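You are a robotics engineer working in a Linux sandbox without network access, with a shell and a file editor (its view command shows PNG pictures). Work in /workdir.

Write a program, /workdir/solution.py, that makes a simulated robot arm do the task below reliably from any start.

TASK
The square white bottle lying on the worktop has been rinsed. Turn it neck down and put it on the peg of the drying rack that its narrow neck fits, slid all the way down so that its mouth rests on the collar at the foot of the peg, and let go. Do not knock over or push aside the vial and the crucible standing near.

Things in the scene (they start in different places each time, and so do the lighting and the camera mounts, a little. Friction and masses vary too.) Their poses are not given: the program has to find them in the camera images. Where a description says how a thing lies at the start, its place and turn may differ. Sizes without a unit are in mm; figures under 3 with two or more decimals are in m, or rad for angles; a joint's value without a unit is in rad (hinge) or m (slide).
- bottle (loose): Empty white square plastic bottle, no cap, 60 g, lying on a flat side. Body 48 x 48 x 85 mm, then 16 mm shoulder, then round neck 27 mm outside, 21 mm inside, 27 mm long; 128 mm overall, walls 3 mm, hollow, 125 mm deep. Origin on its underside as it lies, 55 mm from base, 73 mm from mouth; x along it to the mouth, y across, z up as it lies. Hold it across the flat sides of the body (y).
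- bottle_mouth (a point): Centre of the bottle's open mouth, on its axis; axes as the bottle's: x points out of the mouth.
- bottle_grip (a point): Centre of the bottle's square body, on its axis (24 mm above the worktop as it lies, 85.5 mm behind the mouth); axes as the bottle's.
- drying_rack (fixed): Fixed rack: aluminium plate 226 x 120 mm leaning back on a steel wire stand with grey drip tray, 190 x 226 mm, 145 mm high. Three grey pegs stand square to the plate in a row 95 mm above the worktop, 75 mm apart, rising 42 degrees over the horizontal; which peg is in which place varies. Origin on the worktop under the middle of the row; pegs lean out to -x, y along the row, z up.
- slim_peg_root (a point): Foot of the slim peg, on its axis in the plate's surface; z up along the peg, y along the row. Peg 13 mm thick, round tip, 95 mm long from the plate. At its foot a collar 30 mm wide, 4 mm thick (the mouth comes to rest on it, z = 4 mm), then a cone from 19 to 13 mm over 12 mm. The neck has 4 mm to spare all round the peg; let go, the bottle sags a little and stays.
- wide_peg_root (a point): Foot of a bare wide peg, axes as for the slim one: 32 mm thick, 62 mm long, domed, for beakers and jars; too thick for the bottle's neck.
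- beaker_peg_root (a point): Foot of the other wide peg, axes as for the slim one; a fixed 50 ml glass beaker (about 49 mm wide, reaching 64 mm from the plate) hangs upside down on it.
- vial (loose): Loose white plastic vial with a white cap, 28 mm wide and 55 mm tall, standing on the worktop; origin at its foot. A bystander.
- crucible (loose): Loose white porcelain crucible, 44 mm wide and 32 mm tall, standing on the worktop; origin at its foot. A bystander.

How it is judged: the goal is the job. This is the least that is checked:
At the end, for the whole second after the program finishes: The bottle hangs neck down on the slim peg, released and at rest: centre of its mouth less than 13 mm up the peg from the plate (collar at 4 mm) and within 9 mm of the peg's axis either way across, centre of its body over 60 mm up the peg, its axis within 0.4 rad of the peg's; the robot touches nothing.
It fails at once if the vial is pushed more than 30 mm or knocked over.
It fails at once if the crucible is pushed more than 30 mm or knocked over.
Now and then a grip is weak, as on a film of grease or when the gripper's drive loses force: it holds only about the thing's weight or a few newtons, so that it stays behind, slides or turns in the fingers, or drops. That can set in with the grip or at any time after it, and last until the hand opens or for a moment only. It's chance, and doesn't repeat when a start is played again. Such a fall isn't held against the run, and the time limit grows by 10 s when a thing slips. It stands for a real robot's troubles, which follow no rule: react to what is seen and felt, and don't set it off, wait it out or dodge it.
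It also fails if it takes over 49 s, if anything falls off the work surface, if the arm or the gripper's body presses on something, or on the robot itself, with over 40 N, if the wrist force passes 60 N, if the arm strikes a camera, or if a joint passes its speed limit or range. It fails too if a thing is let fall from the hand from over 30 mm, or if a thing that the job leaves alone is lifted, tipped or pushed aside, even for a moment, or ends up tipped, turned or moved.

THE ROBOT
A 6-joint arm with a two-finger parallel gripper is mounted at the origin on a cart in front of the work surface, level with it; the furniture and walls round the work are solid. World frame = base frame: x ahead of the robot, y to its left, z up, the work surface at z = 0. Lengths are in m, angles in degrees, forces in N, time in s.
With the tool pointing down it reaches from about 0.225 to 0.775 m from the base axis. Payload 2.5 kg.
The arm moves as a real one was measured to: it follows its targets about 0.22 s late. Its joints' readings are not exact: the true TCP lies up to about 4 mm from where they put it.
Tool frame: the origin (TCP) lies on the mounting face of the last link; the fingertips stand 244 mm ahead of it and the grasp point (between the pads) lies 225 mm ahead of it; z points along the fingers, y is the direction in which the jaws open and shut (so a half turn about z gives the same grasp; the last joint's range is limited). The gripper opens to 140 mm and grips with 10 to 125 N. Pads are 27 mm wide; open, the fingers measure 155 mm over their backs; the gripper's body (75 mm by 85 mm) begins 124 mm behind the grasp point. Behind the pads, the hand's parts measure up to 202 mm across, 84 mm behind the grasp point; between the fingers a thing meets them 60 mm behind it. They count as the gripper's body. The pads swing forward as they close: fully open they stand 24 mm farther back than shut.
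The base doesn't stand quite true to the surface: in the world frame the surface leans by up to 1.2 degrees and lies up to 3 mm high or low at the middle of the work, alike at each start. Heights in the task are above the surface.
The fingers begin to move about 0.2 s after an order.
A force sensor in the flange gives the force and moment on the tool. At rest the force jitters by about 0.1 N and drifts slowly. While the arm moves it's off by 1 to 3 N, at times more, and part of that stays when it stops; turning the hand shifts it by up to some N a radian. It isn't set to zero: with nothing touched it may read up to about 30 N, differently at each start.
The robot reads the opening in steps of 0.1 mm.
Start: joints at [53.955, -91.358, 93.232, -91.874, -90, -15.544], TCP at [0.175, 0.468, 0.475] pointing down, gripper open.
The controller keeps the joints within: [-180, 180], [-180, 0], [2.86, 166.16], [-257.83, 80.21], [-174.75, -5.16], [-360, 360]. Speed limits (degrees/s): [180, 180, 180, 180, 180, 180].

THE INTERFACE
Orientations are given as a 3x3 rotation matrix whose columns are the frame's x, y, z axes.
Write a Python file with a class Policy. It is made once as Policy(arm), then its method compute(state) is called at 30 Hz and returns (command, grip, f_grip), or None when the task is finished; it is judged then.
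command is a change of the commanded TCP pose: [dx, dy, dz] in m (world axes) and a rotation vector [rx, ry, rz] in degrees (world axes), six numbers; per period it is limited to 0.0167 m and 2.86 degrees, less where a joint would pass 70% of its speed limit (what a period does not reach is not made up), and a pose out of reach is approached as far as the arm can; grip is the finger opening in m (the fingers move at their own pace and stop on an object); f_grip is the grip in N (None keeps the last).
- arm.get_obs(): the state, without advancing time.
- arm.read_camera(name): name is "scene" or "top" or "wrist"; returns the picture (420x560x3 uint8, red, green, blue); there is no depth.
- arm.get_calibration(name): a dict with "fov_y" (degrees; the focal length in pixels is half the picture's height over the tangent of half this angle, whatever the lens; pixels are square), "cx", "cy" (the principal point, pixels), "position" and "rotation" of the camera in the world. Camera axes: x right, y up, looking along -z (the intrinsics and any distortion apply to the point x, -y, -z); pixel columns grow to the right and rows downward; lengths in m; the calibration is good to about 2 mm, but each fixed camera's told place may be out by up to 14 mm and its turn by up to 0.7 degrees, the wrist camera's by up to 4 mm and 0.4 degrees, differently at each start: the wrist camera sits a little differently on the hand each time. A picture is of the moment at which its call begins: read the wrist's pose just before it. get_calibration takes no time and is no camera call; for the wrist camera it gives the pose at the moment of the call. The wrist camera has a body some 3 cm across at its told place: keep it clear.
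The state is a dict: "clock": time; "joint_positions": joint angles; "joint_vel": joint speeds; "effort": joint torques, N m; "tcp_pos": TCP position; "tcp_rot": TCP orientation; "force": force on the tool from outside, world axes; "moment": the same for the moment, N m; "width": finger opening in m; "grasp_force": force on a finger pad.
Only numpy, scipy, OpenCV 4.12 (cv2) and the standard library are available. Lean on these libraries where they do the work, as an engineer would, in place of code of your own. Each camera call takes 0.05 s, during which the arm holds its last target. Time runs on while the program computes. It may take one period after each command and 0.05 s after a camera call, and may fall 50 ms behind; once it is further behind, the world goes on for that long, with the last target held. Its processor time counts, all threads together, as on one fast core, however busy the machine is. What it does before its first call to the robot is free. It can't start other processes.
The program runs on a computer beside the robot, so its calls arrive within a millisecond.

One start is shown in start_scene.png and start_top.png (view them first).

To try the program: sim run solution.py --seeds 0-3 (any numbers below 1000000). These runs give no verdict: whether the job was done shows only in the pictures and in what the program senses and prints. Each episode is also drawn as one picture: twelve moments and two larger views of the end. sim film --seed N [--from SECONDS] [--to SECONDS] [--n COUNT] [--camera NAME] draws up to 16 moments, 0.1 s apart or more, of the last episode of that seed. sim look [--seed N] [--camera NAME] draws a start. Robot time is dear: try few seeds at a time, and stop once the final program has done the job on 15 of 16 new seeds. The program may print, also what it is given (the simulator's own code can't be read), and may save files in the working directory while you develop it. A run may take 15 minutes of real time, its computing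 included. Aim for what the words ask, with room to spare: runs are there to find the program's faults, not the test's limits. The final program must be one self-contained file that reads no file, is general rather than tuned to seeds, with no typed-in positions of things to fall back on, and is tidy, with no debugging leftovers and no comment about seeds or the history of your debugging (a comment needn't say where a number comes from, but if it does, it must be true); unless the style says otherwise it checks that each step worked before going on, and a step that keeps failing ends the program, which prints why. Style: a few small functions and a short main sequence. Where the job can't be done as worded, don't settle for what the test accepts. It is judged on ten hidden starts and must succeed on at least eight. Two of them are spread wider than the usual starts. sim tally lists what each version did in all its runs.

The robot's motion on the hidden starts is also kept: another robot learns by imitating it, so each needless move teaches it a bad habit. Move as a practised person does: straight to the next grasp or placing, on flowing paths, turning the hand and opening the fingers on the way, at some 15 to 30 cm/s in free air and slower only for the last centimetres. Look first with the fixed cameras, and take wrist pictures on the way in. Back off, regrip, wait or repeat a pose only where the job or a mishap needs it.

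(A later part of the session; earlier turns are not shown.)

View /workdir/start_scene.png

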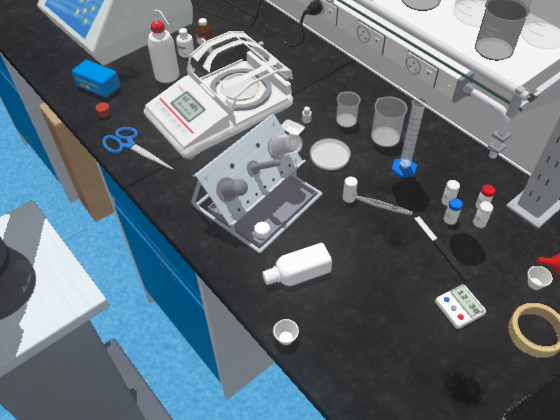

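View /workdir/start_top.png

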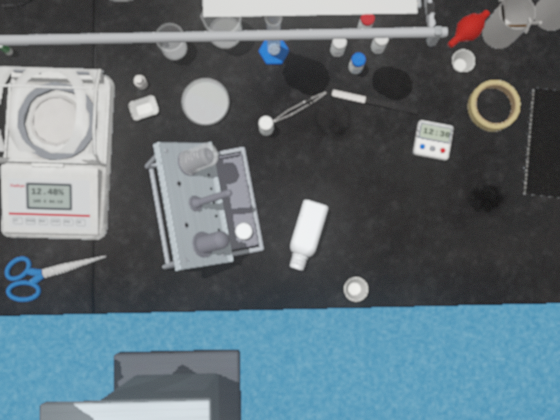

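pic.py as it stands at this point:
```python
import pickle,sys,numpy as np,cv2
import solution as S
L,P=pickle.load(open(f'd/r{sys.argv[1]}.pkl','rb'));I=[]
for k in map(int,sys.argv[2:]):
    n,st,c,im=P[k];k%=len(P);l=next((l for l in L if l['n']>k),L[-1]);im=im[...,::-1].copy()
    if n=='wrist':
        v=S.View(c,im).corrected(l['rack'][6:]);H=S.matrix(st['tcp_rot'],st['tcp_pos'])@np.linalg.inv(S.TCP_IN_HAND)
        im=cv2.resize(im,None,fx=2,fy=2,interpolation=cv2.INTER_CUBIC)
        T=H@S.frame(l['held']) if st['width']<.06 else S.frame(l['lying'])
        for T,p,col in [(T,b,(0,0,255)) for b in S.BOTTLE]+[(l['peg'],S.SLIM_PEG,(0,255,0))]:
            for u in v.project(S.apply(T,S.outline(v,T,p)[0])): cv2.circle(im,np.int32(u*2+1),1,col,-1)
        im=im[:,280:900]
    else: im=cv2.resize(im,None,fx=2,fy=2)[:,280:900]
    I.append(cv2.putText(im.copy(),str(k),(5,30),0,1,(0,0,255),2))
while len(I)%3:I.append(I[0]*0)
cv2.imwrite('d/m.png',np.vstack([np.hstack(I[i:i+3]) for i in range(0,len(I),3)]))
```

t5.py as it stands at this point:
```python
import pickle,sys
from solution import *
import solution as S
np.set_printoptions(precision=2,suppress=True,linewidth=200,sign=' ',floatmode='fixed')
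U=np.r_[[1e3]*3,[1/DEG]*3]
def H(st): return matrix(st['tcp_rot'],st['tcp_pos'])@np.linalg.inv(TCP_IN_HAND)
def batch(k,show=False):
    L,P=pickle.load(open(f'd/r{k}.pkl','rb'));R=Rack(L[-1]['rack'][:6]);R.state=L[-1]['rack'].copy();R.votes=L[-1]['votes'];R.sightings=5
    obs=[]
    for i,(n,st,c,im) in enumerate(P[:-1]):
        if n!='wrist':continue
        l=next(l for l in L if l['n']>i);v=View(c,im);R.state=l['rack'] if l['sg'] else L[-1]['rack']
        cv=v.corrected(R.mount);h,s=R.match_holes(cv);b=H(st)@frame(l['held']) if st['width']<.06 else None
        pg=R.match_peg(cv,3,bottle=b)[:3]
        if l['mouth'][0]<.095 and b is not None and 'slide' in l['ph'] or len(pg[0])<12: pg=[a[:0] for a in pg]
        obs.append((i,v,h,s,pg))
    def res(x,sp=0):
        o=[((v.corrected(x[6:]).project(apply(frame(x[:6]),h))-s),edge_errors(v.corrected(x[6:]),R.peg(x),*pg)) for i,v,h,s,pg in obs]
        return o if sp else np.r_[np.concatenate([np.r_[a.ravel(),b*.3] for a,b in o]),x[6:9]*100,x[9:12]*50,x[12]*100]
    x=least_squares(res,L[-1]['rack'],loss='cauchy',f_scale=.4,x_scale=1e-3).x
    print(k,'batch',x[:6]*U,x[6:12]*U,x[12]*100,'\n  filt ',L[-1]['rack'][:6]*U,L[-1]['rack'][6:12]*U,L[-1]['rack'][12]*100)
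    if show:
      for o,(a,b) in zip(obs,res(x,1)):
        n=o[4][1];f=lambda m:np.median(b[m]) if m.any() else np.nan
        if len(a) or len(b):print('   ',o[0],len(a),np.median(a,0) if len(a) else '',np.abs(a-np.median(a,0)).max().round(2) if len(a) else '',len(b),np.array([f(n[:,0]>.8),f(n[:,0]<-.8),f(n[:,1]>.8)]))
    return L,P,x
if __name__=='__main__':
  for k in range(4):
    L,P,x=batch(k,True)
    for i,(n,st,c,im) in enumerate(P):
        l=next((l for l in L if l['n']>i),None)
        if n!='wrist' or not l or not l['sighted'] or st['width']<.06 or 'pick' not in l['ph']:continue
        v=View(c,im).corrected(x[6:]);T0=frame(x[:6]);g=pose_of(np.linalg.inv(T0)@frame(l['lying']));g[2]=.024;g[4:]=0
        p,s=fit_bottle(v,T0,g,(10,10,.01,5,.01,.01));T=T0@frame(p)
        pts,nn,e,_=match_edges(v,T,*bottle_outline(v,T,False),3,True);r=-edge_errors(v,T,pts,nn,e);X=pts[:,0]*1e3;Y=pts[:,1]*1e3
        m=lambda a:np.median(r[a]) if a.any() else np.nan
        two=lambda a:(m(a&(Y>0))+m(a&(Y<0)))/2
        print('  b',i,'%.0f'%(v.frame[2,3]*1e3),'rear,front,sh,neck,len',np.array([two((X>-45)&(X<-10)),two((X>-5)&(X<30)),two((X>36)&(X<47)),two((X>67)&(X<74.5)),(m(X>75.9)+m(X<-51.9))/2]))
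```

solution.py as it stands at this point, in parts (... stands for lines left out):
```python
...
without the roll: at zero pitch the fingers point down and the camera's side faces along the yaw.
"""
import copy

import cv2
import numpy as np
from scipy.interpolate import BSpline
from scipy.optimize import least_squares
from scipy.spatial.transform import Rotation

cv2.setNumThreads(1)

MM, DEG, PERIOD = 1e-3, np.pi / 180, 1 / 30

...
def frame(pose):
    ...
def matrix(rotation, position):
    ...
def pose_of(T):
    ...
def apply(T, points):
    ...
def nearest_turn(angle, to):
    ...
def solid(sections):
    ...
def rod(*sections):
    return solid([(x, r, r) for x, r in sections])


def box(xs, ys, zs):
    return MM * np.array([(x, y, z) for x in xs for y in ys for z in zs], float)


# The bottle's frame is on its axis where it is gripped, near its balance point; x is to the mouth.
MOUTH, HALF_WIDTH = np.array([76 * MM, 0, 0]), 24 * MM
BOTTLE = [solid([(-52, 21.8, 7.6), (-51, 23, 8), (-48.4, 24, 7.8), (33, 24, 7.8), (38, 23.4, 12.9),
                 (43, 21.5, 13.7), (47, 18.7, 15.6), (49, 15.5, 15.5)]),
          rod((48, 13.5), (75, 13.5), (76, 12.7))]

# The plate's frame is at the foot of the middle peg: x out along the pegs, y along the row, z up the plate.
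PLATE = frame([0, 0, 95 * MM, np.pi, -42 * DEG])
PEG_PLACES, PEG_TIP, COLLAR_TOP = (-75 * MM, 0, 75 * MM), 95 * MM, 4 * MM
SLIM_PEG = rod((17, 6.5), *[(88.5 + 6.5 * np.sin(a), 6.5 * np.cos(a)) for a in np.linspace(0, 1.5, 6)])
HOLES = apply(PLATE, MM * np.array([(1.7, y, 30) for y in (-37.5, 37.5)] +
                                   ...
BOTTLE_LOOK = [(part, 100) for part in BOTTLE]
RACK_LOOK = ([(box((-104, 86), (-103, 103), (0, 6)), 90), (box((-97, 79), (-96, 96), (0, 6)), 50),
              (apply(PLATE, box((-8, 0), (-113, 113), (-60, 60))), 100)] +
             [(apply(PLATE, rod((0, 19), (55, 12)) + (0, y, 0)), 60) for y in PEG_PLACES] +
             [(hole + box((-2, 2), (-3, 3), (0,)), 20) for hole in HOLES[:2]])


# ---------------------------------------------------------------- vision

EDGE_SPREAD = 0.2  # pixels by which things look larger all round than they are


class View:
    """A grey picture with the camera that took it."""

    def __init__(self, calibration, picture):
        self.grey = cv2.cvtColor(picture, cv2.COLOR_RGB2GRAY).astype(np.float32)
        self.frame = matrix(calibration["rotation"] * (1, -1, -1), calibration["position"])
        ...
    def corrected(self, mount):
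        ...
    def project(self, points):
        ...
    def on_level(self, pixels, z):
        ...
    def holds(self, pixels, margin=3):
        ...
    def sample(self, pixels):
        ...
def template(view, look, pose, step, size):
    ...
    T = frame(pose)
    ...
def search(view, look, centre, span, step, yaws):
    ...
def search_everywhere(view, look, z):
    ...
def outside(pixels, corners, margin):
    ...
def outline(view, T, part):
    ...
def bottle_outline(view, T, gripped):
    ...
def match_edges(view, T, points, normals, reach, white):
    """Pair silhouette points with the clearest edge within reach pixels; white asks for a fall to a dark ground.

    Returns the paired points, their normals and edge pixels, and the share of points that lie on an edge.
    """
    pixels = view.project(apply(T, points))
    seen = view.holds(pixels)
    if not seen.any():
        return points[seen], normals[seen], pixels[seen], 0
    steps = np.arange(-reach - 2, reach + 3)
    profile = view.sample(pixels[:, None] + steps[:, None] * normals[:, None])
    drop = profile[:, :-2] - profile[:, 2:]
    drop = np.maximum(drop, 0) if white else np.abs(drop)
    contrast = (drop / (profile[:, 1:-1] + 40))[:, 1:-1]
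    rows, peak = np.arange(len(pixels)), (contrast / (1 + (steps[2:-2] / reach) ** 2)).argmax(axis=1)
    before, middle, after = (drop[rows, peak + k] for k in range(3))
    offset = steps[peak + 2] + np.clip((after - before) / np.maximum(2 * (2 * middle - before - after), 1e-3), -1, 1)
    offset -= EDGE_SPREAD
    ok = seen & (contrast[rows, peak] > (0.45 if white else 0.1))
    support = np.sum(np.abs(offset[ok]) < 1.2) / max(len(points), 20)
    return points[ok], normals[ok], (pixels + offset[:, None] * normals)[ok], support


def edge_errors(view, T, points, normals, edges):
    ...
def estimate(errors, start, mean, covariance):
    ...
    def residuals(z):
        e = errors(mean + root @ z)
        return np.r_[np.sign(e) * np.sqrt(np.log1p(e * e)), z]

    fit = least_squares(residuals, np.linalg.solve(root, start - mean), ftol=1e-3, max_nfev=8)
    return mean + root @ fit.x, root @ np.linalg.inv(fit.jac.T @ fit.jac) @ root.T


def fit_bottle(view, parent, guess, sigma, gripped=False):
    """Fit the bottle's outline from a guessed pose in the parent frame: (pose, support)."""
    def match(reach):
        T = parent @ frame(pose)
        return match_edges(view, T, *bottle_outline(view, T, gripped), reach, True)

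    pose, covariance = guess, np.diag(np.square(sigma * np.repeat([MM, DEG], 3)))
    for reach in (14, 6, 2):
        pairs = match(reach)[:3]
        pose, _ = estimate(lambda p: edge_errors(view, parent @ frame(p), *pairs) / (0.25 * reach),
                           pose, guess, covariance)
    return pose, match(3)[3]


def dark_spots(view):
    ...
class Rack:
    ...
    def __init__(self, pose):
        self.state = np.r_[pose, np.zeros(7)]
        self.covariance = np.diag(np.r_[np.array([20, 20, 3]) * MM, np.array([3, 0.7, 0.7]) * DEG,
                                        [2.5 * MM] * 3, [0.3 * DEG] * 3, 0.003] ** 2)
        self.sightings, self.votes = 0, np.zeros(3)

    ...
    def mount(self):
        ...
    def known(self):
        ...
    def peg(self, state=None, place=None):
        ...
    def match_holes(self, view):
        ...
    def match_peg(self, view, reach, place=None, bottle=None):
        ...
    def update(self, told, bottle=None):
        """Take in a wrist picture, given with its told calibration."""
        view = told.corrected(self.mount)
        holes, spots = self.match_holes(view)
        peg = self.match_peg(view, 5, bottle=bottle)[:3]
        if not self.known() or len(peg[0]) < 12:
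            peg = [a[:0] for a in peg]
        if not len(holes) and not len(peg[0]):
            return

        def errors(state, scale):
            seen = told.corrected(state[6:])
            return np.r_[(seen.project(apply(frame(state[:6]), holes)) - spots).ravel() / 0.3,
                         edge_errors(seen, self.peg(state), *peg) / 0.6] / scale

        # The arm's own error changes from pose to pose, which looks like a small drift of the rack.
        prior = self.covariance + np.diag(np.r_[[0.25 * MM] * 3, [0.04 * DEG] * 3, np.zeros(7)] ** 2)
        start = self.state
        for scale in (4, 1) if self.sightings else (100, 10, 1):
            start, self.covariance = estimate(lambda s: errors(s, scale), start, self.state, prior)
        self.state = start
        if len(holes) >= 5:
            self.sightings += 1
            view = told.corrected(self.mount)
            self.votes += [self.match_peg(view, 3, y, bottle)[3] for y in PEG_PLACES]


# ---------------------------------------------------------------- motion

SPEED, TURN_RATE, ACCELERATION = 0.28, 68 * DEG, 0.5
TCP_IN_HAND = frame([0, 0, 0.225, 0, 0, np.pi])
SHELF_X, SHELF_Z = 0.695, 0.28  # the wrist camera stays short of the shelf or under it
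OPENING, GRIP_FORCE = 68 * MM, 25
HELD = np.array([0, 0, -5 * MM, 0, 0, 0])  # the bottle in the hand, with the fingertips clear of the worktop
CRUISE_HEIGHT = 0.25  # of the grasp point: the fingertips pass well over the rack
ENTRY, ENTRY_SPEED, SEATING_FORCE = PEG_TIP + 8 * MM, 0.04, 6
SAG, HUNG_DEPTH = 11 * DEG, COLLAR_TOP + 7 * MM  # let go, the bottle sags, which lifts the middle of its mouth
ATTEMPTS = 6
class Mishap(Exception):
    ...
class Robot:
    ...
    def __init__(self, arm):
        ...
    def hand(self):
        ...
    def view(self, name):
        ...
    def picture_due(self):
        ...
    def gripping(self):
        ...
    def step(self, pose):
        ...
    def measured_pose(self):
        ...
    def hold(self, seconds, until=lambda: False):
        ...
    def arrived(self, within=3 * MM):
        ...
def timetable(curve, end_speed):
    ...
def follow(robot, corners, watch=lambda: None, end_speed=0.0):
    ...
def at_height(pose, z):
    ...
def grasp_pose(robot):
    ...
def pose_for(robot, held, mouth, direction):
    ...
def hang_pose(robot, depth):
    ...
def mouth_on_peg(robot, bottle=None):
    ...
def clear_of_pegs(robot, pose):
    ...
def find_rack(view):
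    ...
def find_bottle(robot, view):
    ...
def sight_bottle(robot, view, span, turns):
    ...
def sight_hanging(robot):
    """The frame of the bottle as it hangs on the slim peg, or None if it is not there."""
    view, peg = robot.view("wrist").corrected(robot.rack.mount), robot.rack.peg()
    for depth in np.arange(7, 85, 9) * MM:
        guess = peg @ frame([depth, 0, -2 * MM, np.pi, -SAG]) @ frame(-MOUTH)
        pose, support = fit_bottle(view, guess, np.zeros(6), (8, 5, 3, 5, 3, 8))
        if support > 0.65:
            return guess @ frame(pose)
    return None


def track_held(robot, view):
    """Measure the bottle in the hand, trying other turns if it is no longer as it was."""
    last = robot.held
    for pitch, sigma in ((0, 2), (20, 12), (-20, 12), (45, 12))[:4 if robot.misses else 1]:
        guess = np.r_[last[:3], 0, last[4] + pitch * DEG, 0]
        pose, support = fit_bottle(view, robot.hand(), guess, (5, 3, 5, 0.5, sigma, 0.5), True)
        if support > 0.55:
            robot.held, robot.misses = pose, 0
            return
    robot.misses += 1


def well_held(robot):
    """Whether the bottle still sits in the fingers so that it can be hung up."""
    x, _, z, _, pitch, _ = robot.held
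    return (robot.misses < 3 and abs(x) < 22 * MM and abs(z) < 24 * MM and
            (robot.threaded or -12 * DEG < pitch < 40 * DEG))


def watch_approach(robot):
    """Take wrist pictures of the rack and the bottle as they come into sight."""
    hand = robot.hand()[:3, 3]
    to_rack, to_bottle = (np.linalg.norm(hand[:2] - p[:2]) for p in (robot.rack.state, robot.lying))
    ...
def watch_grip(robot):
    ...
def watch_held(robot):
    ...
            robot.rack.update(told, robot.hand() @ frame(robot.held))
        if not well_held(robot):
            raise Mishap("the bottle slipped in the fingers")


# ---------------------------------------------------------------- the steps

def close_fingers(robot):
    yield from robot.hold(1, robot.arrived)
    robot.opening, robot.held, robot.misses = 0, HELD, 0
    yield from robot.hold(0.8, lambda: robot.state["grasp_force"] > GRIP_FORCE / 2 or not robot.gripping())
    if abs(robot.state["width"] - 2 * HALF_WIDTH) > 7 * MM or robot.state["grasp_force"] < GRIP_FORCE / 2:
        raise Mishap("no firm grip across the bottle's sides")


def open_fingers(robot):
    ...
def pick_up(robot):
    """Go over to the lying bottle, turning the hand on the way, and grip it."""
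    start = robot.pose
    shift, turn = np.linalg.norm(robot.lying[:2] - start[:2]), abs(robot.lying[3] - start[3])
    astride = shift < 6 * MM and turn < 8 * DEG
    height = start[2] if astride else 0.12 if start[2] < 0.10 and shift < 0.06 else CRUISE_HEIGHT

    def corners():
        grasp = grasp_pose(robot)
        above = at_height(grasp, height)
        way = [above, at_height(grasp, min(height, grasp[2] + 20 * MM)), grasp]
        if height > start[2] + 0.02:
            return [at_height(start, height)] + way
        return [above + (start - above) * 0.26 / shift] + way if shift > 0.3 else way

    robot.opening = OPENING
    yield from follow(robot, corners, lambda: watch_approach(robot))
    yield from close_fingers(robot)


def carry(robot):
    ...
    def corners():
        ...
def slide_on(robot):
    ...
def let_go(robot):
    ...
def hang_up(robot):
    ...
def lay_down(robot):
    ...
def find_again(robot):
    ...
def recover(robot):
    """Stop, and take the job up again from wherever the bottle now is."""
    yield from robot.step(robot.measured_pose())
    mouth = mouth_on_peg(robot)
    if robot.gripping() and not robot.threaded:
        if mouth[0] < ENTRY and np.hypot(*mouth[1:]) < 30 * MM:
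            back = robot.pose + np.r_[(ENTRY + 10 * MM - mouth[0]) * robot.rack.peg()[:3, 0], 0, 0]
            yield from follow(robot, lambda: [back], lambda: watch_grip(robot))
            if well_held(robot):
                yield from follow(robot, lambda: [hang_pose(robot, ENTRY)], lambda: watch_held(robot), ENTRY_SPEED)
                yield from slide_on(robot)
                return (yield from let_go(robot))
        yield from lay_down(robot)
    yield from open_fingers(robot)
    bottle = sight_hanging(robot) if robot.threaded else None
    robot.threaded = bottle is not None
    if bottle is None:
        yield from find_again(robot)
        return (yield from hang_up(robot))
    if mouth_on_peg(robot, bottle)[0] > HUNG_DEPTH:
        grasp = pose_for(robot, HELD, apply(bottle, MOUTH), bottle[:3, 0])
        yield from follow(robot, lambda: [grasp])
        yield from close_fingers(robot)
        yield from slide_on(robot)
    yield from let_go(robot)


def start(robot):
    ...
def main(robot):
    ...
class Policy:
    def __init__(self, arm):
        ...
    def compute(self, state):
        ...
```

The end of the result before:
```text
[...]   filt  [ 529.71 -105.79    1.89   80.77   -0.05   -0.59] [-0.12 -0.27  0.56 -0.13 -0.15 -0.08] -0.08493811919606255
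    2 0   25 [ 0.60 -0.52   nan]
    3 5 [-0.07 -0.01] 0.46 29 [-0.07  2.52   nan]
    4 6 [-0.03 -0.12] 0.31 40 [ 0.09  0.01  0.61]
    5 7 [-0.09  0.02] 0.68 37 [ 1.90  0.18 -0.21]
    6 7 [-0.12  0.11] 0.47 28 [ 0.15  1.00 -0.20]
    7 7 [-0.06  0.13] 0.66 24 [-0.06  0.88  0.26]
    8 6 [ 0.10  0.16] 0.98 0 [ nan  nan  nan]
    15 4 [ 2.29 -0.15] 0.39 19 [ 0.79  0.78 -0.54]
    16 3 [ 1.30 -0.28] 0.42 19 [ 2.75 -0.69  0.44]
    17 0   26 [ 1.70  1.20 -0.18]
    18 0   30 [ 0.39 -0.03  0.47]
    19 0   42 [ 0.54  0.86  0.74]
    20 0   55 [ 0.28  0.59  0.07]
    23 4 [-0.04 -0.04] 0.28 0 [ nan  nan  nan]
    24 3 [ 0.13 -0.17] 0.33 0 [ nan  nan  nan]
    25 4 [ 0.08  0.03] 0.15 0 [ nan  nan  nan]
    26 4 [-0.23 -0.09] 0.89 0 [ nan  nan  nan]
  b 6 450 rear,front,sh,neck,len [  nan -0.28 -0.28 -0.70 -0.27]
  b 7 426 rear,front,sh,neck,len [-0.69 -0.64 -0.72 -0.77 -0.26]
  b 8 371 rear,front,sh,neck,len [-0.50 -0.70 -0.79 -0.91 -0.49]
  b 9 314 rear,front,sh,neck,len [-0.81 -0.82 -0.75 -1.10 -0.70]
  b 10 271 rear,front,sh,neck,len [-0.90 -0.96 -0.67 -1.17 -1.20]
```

```bash
cd /workdir; python3 pic.py 3 6 15 16 17 20 29
```

View /workdir/d/m.png

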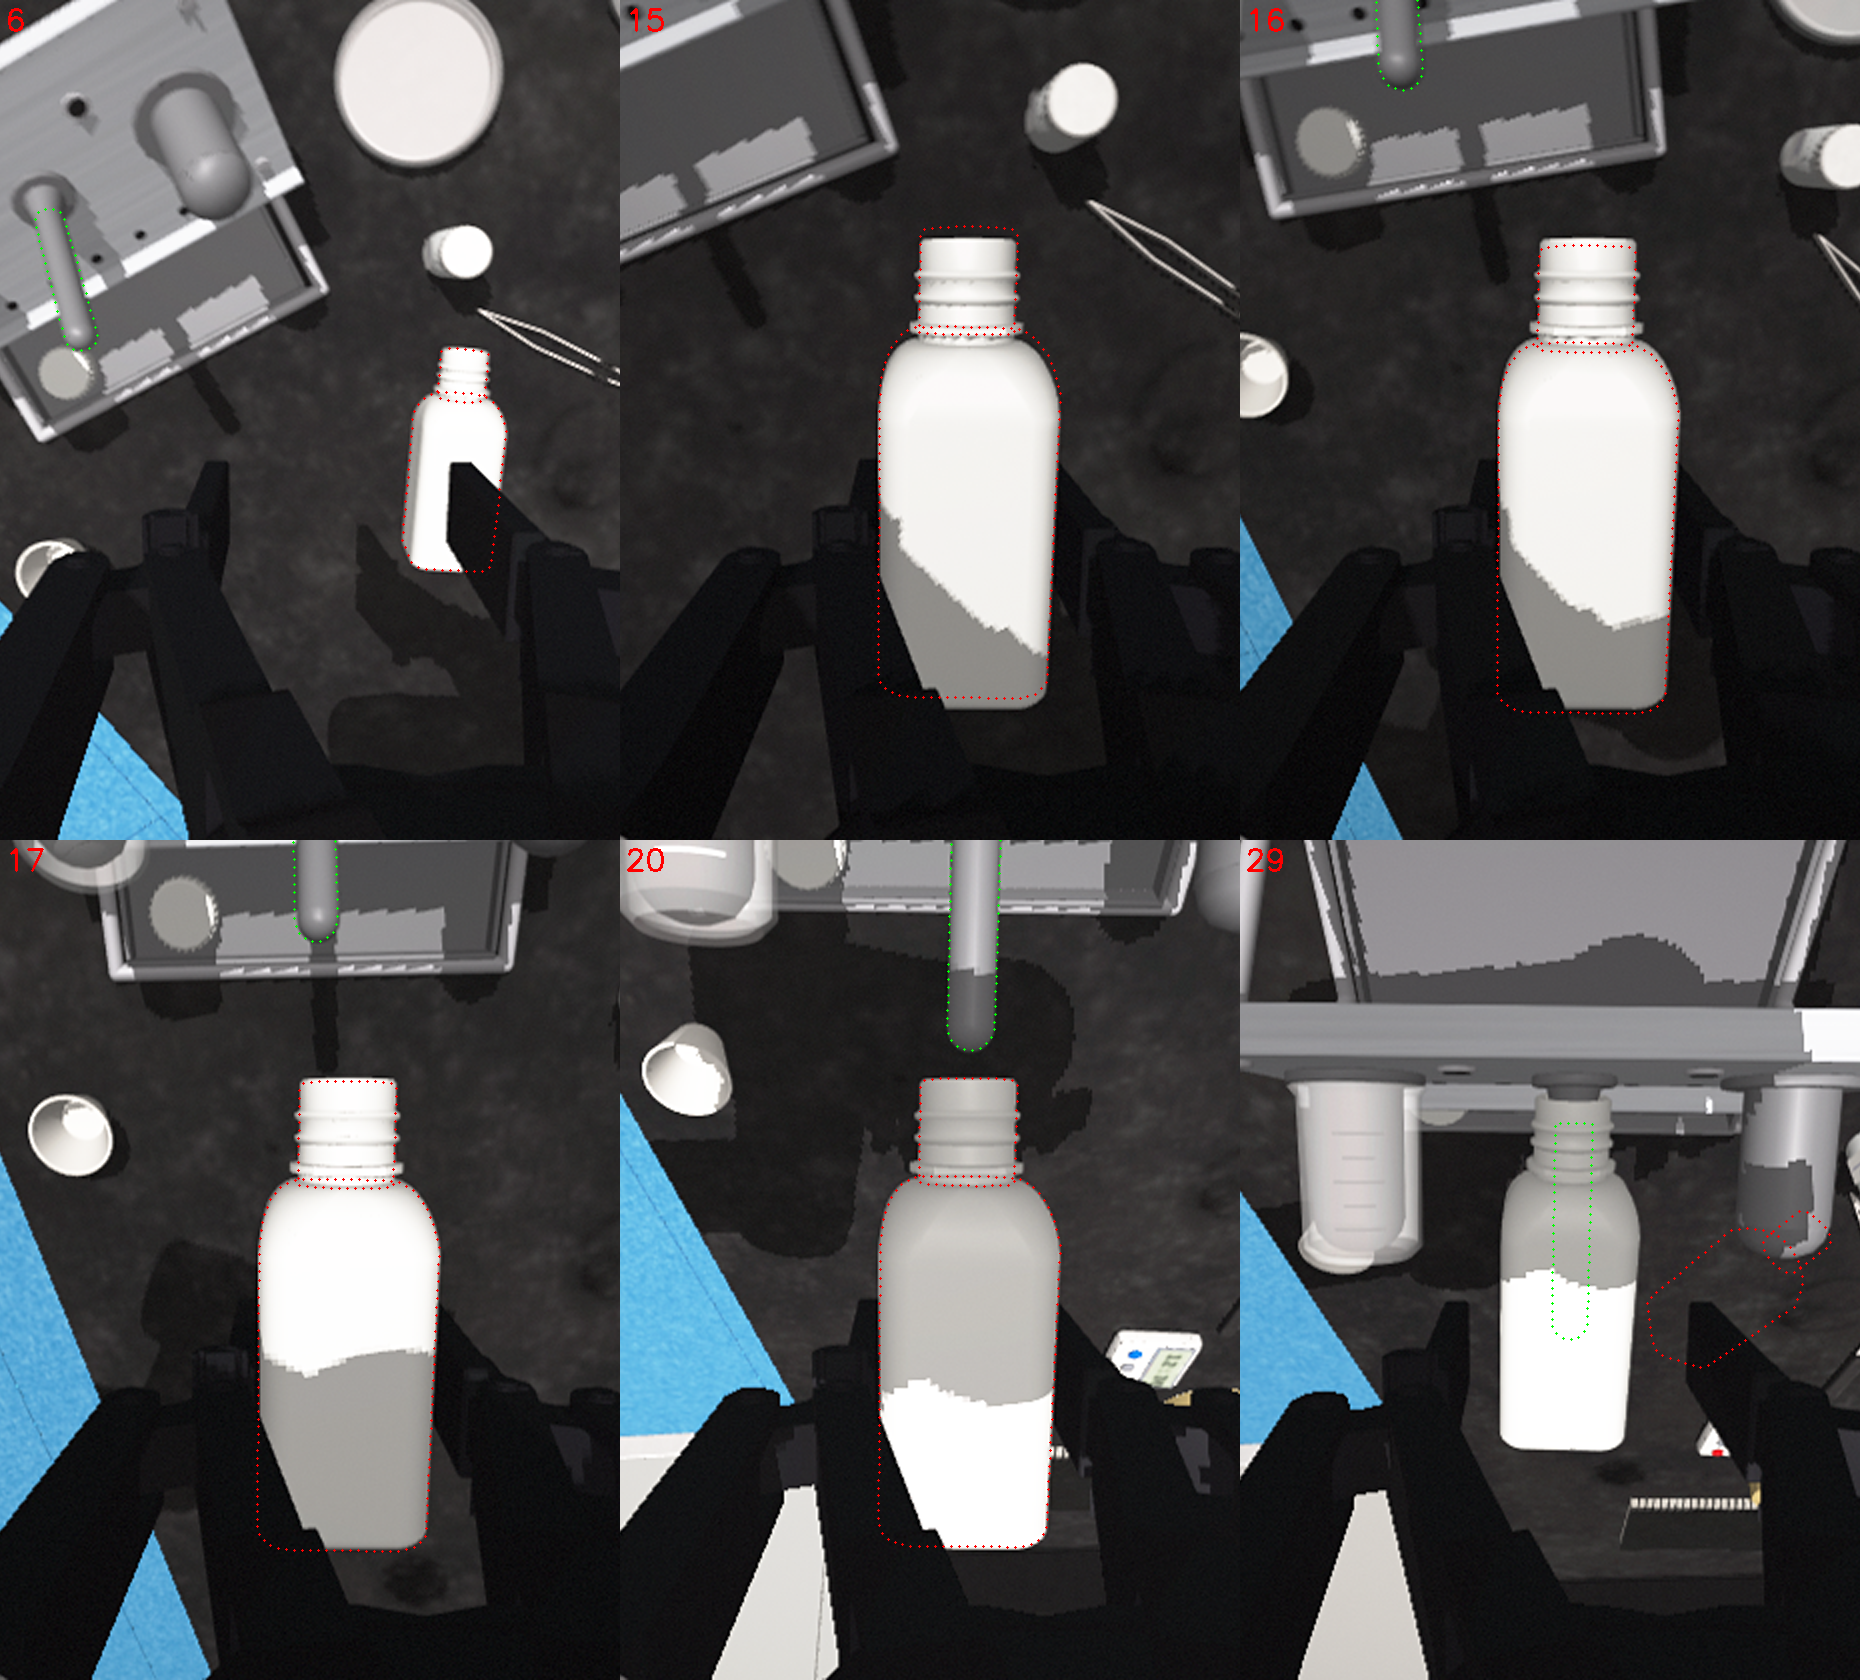

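```bash
cd /workdir; python3 - <<'E'
s=open('solution.py').read()
def rep(a,b):
    global s
    assert s.count(a)==1,(a,s.count(a)); s=s.replace(a,b)
rep("EDGE_SPREAD = 0.2  # pixels by which things look larger all round than they are\n\n","")
rep("    offset -= EDGE_SPREAD\n","")
rep("rod((48, 13.5), (75, 13.5), (76, 12.7))]","rod((48, 13.1), (75, 13.1), (76, 12.5))]")
rep("x is to the mouth.\n","x is to the mouth.\n# Its shape is as the wrist camera sees it: shading makes the round neck look a little thin.\n")
rep('''        def errors(state, scale):
            seen = told.corrected(state[6:])
''','''        def errors(state, scale):
            seen, blur = told.corrected(state[6:13]), state[13]
''')
rep("edge_errors(seen, self.peg(state), *peg) / 0.6] / scale","(edge_errors(seen, self.peg(state), *peg) + blur) / 0.8] / scale")
a=s.index("        # The arm's own error changes");b=s.index("        if len(holes) >= 5")
s=s[:a]+'''        # The arm's own error changes from pose to pose, which looks like a small drift of the rack.
        # One more unknown, for this picture alone, is how much thicker the peg looks than it is.
        drift = np.diag(np.r_[np.array([0.6, 0.6, 0.25]) * MM, [0.04 * DEG] * 3, np.zeros(7)] ** 2)
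        mean, prior = np.r_[self.state, 0], block_diag(self.covariance + drift, 0.5 ** 2)
        state = mean
        for scale in (4, 1) if self.sightings else (100, 10, 1):
            state, covariance = estimate(lambda s: errors(s, scale), state, mean, prior)
        self.state, self.covariance = state[:13], covariance[:13, :13]
'''+s[b:]
rep("from scipy.optimize","from scipy.linalg import block_diag\nfrom scipy.optimize")
rep("[2.5 * MM] * 3, [0.3 * DEG] * 3, 0.003]","[2 * MM] * 3, [0.25 * DEG] * 3, 0.001]")
rep('''def fit_bottle(view, parent, guess, sigma, gripped=False):
    """Fit the bottle's outline from a guessed pose in the parent frame: (pose, support)."""''','''def fit_bottle(view, parent, guess, sigma, gripped=False):
    """Fit the bottle's outline from a guessed pose in the parent frame, good to sigma (mm, degrees).

    Returns the pose and the share of the outline that the picture bears out.
    """''')
a=s.index("def track_held");b=s.index("def well_held")
s=s[:a]+'''def track_held(robot, view):
    """Measure the bottle in the hand.

    One picture tells its pitch only roughly, so that is kept unless the outline shows a clear turn.
    """
    last = np.r_[robot.held[:3], 0, robot.held[4], 0]
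    guess = last + (0, 0, 0, 0, robot.misses * 20 * DEG * (1 if robot.misses % 2 else -0.5), 0)
    pose, support = fit_bottle(view, robot.hand(), guess, (5, 3, 5, 0.5, 12 if robot.misses else 3, 0.5), True)
    if abs(pose[4] - last[4]) < 3 * DEG:
        last[:3] = pose[:3]
        pose, support = fit_bottle(view, robot.hand(), last, (3, 3, 3, 0.5, 0.01, 0.5), True)
    if support > 0.55:
        robot.held, robot.misses = pose, 0
    else:
        robot.misses += 1


'''+s[b:]
rep('''def close_fingers(robot):
    yield from robot.hold(1, robot.arrived)
    robot.opening, robot.held, robot.misses = 0, HELD, 0
''','''def close_fingers(robot, pitch):
    """Grip the bottle, which has this pitch to the hand."""
    yield from robot.hold(1, robot.arrived)
    robot.opening, robot.held, robot.misses = 0, HELD + (0, 0, 0, 0, pitch, 0), 0
''')
rep('''watch_approach(robot))
    yield from close_fingers(robot)''','''watch_approach(robot))
    worktop_normal = frame(robot.rack.state[:6])[:3, 2]
    yield from close_fingers(robot, worktop_normal @ frame(robot.pose)[:3, 0])''')
rep("        yield from close_fingers(robot)\n","        yield from close_fingers(robot, 0)\n")
rep('''        guess = peg @ frame([depth, 0, -2 * MM, np.pi, -SAG]) @ frame(-MOUTH)
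        pose, support = fit_bottle(view, guess, np.zeros(6), (8, 5, 3, 5, 3, 8))
''','''        guess = peg @ frame([depth, 0, -1 * MM, np.pi, -SAG]) @ frame(-MOUTH)
        pose, support = fit_bottle(view, guess, np.zeros(6), (8, 5, 2, 5, 0.3, 8))
''')
open('solution.py','w').write(s)
E
cat > replay.py <<'E'
import pickle,sys
from solution import *
np.set_printoptions(precision=1,suppress=True,linewidth=200,sign=' ',floatmode='fixed')
U=np.r_[[1e3]*3,[1/DEG]*3]
class Arm:
    def get_obs(s):return s.p[1]
    def get_calibration(s,n):return s.p[2]
    def read_camera(s,n):return s.p[3]
for k in map(int,sys.argv[1:]):
    L,P=pickle.load(open(f'd/r{k}.pkl','rb'));a=Arm();a.p=P[1];r=Robot(a);r.rack=Rack(L[0]['rack'][:6]);first=True;print('log',k)
    for i,p in enumerate(P[1:],1):
        a.p=p;v=r.view('wrist');l=next((l for l in L if l['n']>i),L[-1])
        if i==len(P)-1:
            b=sight_hanging(r);print('  hang',mouth_on_peg(r,b)*1e3,pose_of(np.linalg.inv(r.rack.peg())@b)*U)
            for sg in (7,9,11,13):
                g=r.rack.peg()@frame([.007,0,-.001,np.pi,-sg*DEG])@frame(-MOUTH);q,s=fit_bottle(v.corrected(r.rack.mount),g,np.zeros(6),(8,5,2,5,.01,8));print('    ',sg,mouth_on_peg(r,g@frame(q))*1e3,round(s,2))
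        elif p[1]['width']>.06:
            if r.hand()[2,3]>.14:r.rack.update(v)
        else:
            if first:r.held=HELD+(0,0,0,0,frame(r.rack.state[:6])[:3,2]@r.hand()[:3,0],0);first=False
            free=fit_bottle(v.corrected(r.rack.mount),r.hand(),r.held,(5,3,5,.5,3,.5),True)
            track_held(r,v.corrected(r.rack.mount))
            if mouth_on_peg(r)[0]>PEG_TIP and r.hand()[2,3]>.12:r.rack.update(v,r.hand()@frame(r.held))
            print('  ',i,r.held[:5]*U[:5],'free %.1f %.2f'%(free[0][4]/DEG,free[1]),r.misses,'m',mouth_on_peg(r)*1e3,r.rack.peg()[:3,3]*1e3,r.rack.mount[:3]*1e3)
E
python3 replay.py 0 1 2 3
```

```text
log 0
   11 [ 0.6  1.1 -2.7  0.1  0.6] free 2.4 0.96 0 m [ 198.9    0.9 -275.6] [436.8 -84.4  96.7] [ 1.0 -1.0  1.0]
   12 [ 0.6  1.1 -2.8  0.1  0.6] free 2.2 0.96 0 m [ 200.5    0.7 -273.5] [436.8 -84.4  96.7] [ 1.0 -1.0  1.0]
   13 [ 0.6  1.1 -2.7  0.1  0.6] free 2.2 0.95 0 m [ 216.5    1.1 -255.8] [436.8 -84.4  96.7] [ 1.0 -1.0  1.0]
   14 [ 0.6  1.1 -2.7  0.1  0.6] free 2.1 0.98 0 m [ 243.6   -2.5 -216.1] [436.8 -84.4  96.7] [ 1.0 -1.0  1.0]
   15 [ 0.6  1.2 -2.7  0.0  0.6] free 1.9 0.91 0 m [ 242.6  -18.4 -172.9] [436.8 -84.4  96.7] [ 1.0 -1.0  1.0]
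   16 [ 0.6  1.2 -2.6  0.0  0.6] free 1.9 0.89 0 m [ 229.3  -30.3 -134.0] [436.3 -84.5  96.5] [ 1.5 -1.1  0.9]
   17 [ 0.9  0.8 -2.6 -0.1  0.6] free 1.7 0.95 0 m [212.0 -36.7 -97.3] [436.3 -84.3  96.5] [ 1.6 -1.1  0.9]
   18 [ 0.8  0.7 -2.5 -0.0  0.6] free 1.7 0.96 0 m [195.2 -36.0 -63.1] [436.0 -84.2  96.4] [ 1.8 -1.4  0.9]
   19 [ 1.0  0.5 -2.4 -0.0  0.6] free 1.7 0.97 0 m [179.4 -30.0 -32.0] [435.9 -84.1  96.7] [ 1.8 -1.5  0.9]
   20 [ 1.1  0.4 -2.5 -0.0  0.6] free 1.7 0.95 0 m [165.8 -19.9  -5.6] [435.8 -84.0  96.7] [ 1.8 -1.6  1.0]
   21 [ 1.2  0.4 -2.5 -0.0  0.6] free 1.8 0.93 0 m [154.3  -8.3  13.5] [435.9 -83.8  96.5] [ 1.9 -1.4  1.1]
   22 [ 1.1  0.3 -2.6 -0.1  0.6] free 2.2 0.80 0 m [142.3  -1.0  16.4] [435.6 -83.9  96.6] [ 1.9 -1.4  1.0]
   23 [ 1.0  0.3 -2.6 -0.1  0.6] free 1.9 0.78 0 m [ 129.9    0.2   10.0] [435.6 -83.7  96.3] [ 1.9 -1.5  1.3]
   24 [ 1.1  0.3 -2.9 -0.1  0.6] free 1.8 0.90 0 m [ 113.1    0.1    5.5] [435.4 -83.7  96.2] [ 1.8 -1.5  1.3]
   25 [ 1.1  0.4 -2.9 -0.0  0.6] free 1.8 0.88 0 m [101.4  -0.2   4.4] [435.5 -83.9  96.1] [ 1.7 -1.5  1.2]
   26 [ 1.0  0.4 -2.9 -0.0  0.6] free 1.8 0.88 0 m [92.9 -0.3  3.9] [435.5 -83.9  96.1] [ 1.7 -1.5  1.2]
   27 [ 0.9  0.4 -3.0 -0.0  0.6] free 1.7 0.87 0 m [83.2 -0.3  3.3] [435.5 -83.9  96.1] [ 1.7 -1.5  1.2]
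   28 [ 1.0  0.4 -2.9 -0.0  0.6] free 1.7 0.83 0 m [66.8 -0.2  3.0] [435.5 -83.9  96.1] [ 1.7 -1.5  1.2]
   29 [ 0.9  0.4 -3.0 -0.0  0.6] free 1.8 0.85 0 m [47.2 -0.2  2.7] [435.5 -83.9  96.1] [ 1.7 -1.5  1.2]
   30 [ 0.7  0.4 -3.0 -0.1  0.6] free 1.9 0.68 0 m [27.7 -0.2  2.7] [435.5 -83.9  96.1] [ 1.7 -1.5  1.2]
   31 [ 0.8  0.4 -3.2 -0.2  0.6] free 1.7 0.70 0 m [13.0 -0.1  2.4] [435.5 -83.9  96.1] [ 1.7 -1.5  1.2]
   32 [ 0.5  0.3 -3.2 -0.1  0.6] free 2.4 0.66 0 m [ 7.2 -0.3  2.0] [435.5 -83.9  96.1] [ 1.7 -1.5  1.2]
   33 [ 0.3  0.3 -3.3  0.0  0.6] free 2.7 0.66 0 m [ 4.3 -0.4  1.9] [435.5 -83.9  96.1] [ 1.7 -1.5  1.2]
  hang [ 8.1 -0.4 -2.2] [ 82.7  -0.5 -16.8 180.0 -11.0  -0.5]
     7 [ 6.3 -0.2 -6.7] 0.81
     9 [ 6.9 -0.3 -4.0] 0.81
     11 [ 8.1 -0.4 -2.3] 0.8
     13 [ 8.9 -0.7  0.3] 0.82
log 1
   10 [ 0.4 -0.5 -3.2 -0.1 -0.4] free 0.6 0.97 0 m [ 117.8  148.7 -201.2] [492.1 -84.5  98.3] [-0.4 -0.4  1.3]
   11 [ 0.4 -0.5 -3.3 -0.0 -0.4] free 0.4 0.97 0 m [ 119.2  148.4 -199.2] [492.1 -84.5  98.3] [-0.4 -0.4  1.3]
   12 [ 0.4 -0.5 -3.3 -0.0 -0.4] free 0.3 0.98 0 m [ 135.1  148.8 -181.5] [492.1 -84.5  98.3] [-0.4 -0.4  1.3]
   13 [ 0.4 -0.5 -3.3 -0.0 -0.4] free 0.4 0.97 0 m [ 163.7  149.7 -143.1] [492.1 -84.5  98.3] [-0.4 -0.4  1.3]
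   14 [ 0.4 -0.5 -3.4 -0.1 -0.4] free 0.3 0.98 0 m [ 169.7  145.1 -106.8] [492.7 -85.3  98.4] [-0.7 -0.4  1.4]
   15 [ 0.7 -0.5 -3.4 -0.0 -0.4] free 0.3 0.91 0 m [165.9 134.3 -76.7] [493.0 -85.2  98.4] [-1.0 -0.4  1.4]
   16 [ 0.6 -0.1 -3.3 -0.1 -0.4] free 0.1 0.97 0 m [159.8 116.8 -49.9] [493.1 -85.0  98.4] [-1.0 -0.3  1.4]
   17 [ 0.6 -0.0 -3.5 -0.1 -0.4] free 0.1 0.97 0 m [154.3  93.1 -26.1] [493.2 -84.8  98.5] [-1.1 -0.4  1.4]
   18 [ 0.6  0.1 -3.5 -0.1 -0.4] free 0.0 0.97 0 m [150.7  64.6  -5.8] [493.3 -84.8  98.6] [-1.1 -0.3  1.4]
   19 [ 0.6  0.1 -3.4 -0.1 -0.4] free 0.1 0.98 0 m [ 149.1   33.7    9.4] [493.1 -84.6  98.4] [-1.1 -0.1  1.6]
   20 [ 0.5  0.1 -3.6 -0.1 -0.4] free 0.1 0.98 0 m [ 145.2    8.4   14.8] [493.1 -84.6  98.4] [-1.1 -0.1  1.6]
   21 [ 0.5  0.2 -3.7 -0.1 -0.4] free 0.2 0.98 0 m [ 135.0    1.1   10.3] [493.0 -84.5  97.7] [-1.2 -0.1  2.1]
   22 [ 0.4  0.2 -4.2 -0.1 -0.4] free 0.1 0.98 0 m [ 120.4    0.1    4.9] [492.9 -84.4  97.6] [-1.2 -0.1  2.3]
   23 [ 0.4  0.2 -4.3 -0.1 -0.4] free 0.1 0.97 0 m [ 105.3    0.0    3.2] [492.8 -84.3  97.5] [-1.2 -0.1  2.3]
   24 [ 0.4  0.2 -4.4 -0.1 -0.4] free 0.1 0.97 0 m [96.2 -0.1  2.9] [492.8 -84.3  97.5] [-1.2 -0.1  2.3]
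   25 [ 0.3  0.2 -4.5 -0.1 -0.4] free -0.1 0.93 0 m [87.8 -0.2  2.6] [492.8 -84.3  97.5] [-1.2 -0.1  2.3]
   26 [ 0.3  0.2 -4.4 -0.1 -0.4] free -0.1 0.94 0 m [74.4 -0.1  2.3] [492.8 -84.3  97.5] [-1.2 -0.1  2.3]
   27 [ 0.3  0.2 -4.5 -0.1 -0.4] free -0.0 0.96 0 m [55.5 -0.1  2.1] [492.8 -84.3  97.5] [-1.2 -0.1  2.3]
   28 [ 0.3  0.2 -4.5 -0.1 -0.4] free -0.0 0.96 0 m [35.6 -0.1  2.1] [492.8 -84.3  97.5] [-1.2 -0.1  2.3]
   29 [ 0.3  0.2 -4.6 -0.1 -0.4] free 0.1 0.88 0 m [17.8 -0.2  2.0] [492.8 -84.3  97.5] [-1.2 -0.1  2.3]
   30 [ 0.2  0.1 -4.5 -0.1 -0.4] free 0.7 0.82 0 m [ 9.0 -0.3  1.7] [492.8 -84.3  97.5] [-1.2 -0.1  2.3]
   31 [ 0.1  0.1 -4.4 -0.1 -0.4] free 1.0 0.83 0 m [ 5.4 -0.3  1.8] [492.8 -84.3  97.5] [-1.2 -0.1  2.3]
  hang [ 8.2 -0.3 -1.6] [  82.8   -0.0  -16.1 -179.8  -11.0   -0.5]
     7 [ 6.1 -0.1 -6.0] 0.87
     9 [ 6.7 -0.1 -3.0] 0.87
     11 [ 8.2 -0.3 -1.6] 0.84
     13 [ 9.2 -0.4  0.9] 0.84
log 2
   10 [ 0.7 -0.2 -3.0 -0.1  0.3] free 2.0 0.96 0 m [  58.3  134.4 -148.7] [ 427.8 -126.2   93.7] [-0.1  0.1 -0.2]
   11 [ 0.7 -0.2 -3.1 -0.1  0.3] free 1.9 0.96 0 m [  59.8  134.1 -146.7] [ 427.8 -126.2   93.7] [-0.1  0.1 -0.2]
   12 [ 0.8 -0.2 -2.9 -0.1  0.3] free 2.0 0.96 0 m [  76.0  134.4 -128.8] [ 427.8 -126.2   93.7] [-0.1  0.1 -0.2]
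   13 [ 0.7 -0.2 -3.0 -0.1  0.3] free 2.0 0.96 0 m [109.1 130.2 -90.4] [ 427.8 -126.2   93.7] [-0.1  0.1 -0.2]
   14 [ 0.8 -0.2 -2.9 -0.1  0.3] free 2.0 0.96 0 m [134.0  96.8 -47.6] [ 427.8 -126.2   93.7] [-0.1  0.1 -0.2]
   15 [ 0.7 -0.2 -2.9 -0.1  0.3] free 1.9 0.96 0 m [147.7  50.9 -11.6] [ 427.9 -126.6   93.7] [ 0.0  0.2 -0.1]
   16 [ 0.5 -0.2 -2.9 -0.1  0.3] free 1.7 0.92 0 m [ 148.6   12.7   11.8] [ 427.5 -126.2   93.8] [ 0.0 -0.0 -0.3]
   17 [ 0.9 -0.3 -2.7 -0.1  0.3] free 2.0 0.92 0 m [ 137.4    1.5   11.9] [ 427.4 -126.3   94.2] [ 0.0 -0.1 -0.6]
   18 [ 0.9 -0.2 -2.6 -0.1  0.3] free 2.6 0.78 0 m [123.2  -0.2   7.7] [ 427.4 -126.4   94.4] [ 0.1 -0.0 -0.7]
   19 [ 1.0 -0.2 -2.2 -0.1  0.3] free 2.7 0.76 0 m [107.1  -0.3   6.0] [ 427.4 -126.5   94.3] [ 0.1  0.1 -0.7]
   20 [ 0.9 -0.2 -2.2 -0.1  0.3] free 2.3 0.82 0 m [97.5 -0.4  5.3] [ 427.4 -126.5   94.2] [ 0.1  0.1 -0.6]
   21 [ 0.5 -0.3 -2.6  0.0  0.3] free 2.8 0.80 0 m [90.0 -0.4  4.0] [ 427.4 -126.5   94.2] [ 0.1  0.1 -0.6]
   22 [ 0.6 -0.3 -2.4  0.0  0.3] free 2.5 0.86 0 m [76.7 -0.3  3.7] [ 427.4 -126.5   94.2] [ 0.1  0.1 -0.6]
   23 [ 0.7 -0.2 -2.5  0.0  0.3] free 2.7 0.88 0 m [58.1 -0.2  3.6] [ 427.4 -126.5   94.2] [ 0.1  0.1 -0.6]
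   24 [ 0.6 -0.2 -2.4 -0.0  0.3] free 2.6 0.86 0 m [38.3 -0.2  3.7] [ 427.4 -126.5   94.2] [ 0.1  0.1 -0.6]
   25 [ 0.4 -0.3 -2.9 -0.1  0.3] free 3.2 0.67 0 m [19.9 -0.1  3.3] [ 427.4 -126.5   94.2] [ 0.1  0.1 -0.6]
   26 [-0.5 -0.4 -3.8  0.2  0.3] free 3.7 0.66 0 m [10.8 -0.4  2.0] [ 427.4 -126.5   94.2] [ 0.1  0.1 -0.6]
   27 [ 0.1 -0.1 -3.4 -0.3  4.1] free 3.9 0.71 0 m [ 5.8  0.1 -2.5] [ 427.4 -126.5   94.2] [ 0.1  0.1 -0.6]
  hang [ 9.0 -0.5 -2.6] [ 83.6  -1.3 -17.1 179.4 -11.0  -0.6]
     7 [ 7.7 -0.1 -8.1] 0.8
     9 [ 8.3 -0.2 -5.4] 0.77
     11 [ 9.0 -0.5 -2.6] 0.79
     13 [ 9.8 -0.5  0.0] 0.79
log 3
   11 [-0.3 -0.9 -2.2 -0.2 -0.6] free 0.9 0.98 0 m [  80.2  156.5 -167.6] [ 528.2 -105.1   96.6] [ 0.2 -0.3  0.7]
   12 [-0.3 -0.9 -2.2 -0.2 -0.6] free 0.7 0.98 0 m [  81.9  156.3 -165.5] [ 528.2 -105.1   96.6] [ 0.2 -0.3  0.7]
   13 [-0.4 -0.9 -2.1 -0.2 -0.6] free 0.7 0.98 0 m [  97.8  156.6 -147.7] [ 528.2 -105.1   96.6] [ 0.2 -0.3  0.7]
   14 [-0.3 -1.0 -2.2 -0.2 -0.6] free 0.7 0.98 0 m [ 129.5  150.8 -107.7] [ 528.2 -105.1   96.6] [ 0.2 -0.3  0.7]
   15 [-0.4 -0.9 -2.1 -0.2 -0.6] free 0.8 0.98 0 m [147.7 108.6 -54.6] [ 526.4 -105.7   96.6] [ 0.4  0.7  0.9]
   16 [-1.8 -0.8 -2.0 -0.2 -0.6] free 0.9 0.98 0 m [155.2  46.5  -8.9] [ 527.7 -105.4   96.8] [ 0.6  0.1  0.6]
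   17 [-0.7 -1.3 -1.8 -0.2 -0.6] free 0.8 0.98 0 m [ 147.7    6.8   11.8] [ 529.0 -104.8   97.1] [ 0.7 -0.8  0.2]
   18 [ 0.3 -1.2 -1.3 -0.2 -0.6] free 0.6 0.96 0 m [134.2  -1.2  11.0] [ 529.6 -104.4   96.6] [ 0.7 -0.9  0.7]
   19 [ 0.3 -1.3 -1.9 -0.2 -0.6] free 0.2 0.96 0 m [117.8  -1.4   6.4] [ 529.6 -104.6   96.8] [ 0.7 -0.9  0.5]
   20 [ 0.3 -1.2 -1.8 -0.2 -0.6] free 0.1 0.96 0 m [103.4  -0.8   5.3] [ 529.5 -104.7   97.0] [ 0.6 -1.0  0.3]
   21 [ 0.4 -1.2 -1.7 -0.2 -0.6] free 0.2 0.95 0 m [94.7 -0.7  5.1] [ 529.5 -104.7   97.0] [ 0.6 -1.0  0.3]
   22 [ 0.4 -1.2 -1.7 -0.2 -0.6] free 0.2 0.93 0 m [85.8 -0.5  4.5] [ 529.5 -104.7   97.0] [ 0.6 -1.0  0.3]
   23 [ 0.5 -1.1 -1.8 -0.3 -0.6] free 0.2 0.93 0 m [70.7 -0.4  3.9] [ 529.5 -104.7   97.0] [ 0.6 -1.0  0.3]
   24 [ 0.4 -1.2 -1.7 -0.2 -0.6] free 0.3 0.94 0 m [51.4 -0.5  3.9] [ 529.5 -104.7   97.0] [ 0.6 -1.0  0.3]
   25 [ 0.4 -1.2 -1.8 -0.3 -0.6] free 0.1 0.93 0 m [31.5 -0.5  3.7] [ 529.5 -104.7   97.0] [ 0.6 -1.0  0.3]
   26 [ 0.3 -1.2 -2.0 -0.2 -0.6] free 0.1 0.78 0 m [15.3 -0.6  3.4] [ 529.5 -104.7   97.0] [ 0.6 -1.0  0.3]
   27 [ 0.3 -1.2 -1.7 -0.2 -0.6] free 0.8 0.83 0 m [ 7.9 -0.7  3.4] [ 529.5 -104.7   97.0] [ 0.6 -1.0  0.3]
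   28 [ 0.3 -1.2 -1.6 -0.2 -0.6] free 1.0 0.87 0 m [ 4.7 -0.7  3.4] [ 529.5 -104.7   97.0] [ 0.6 -1.0  0.3]
  hang [ 8.5 -0.6  1.2] [ 83.2  -1.3 -13.1 179.5 -10.9   0.1]
     7 [ 7.1 -0.5 -3.9] 0.85
     9 [ 7.6 -0.6 -1.1] 0.85
     11 [ 8.6 -0.6  1.4] 0.85
     13 [10.2 -0.8  3.0] 0.79
```

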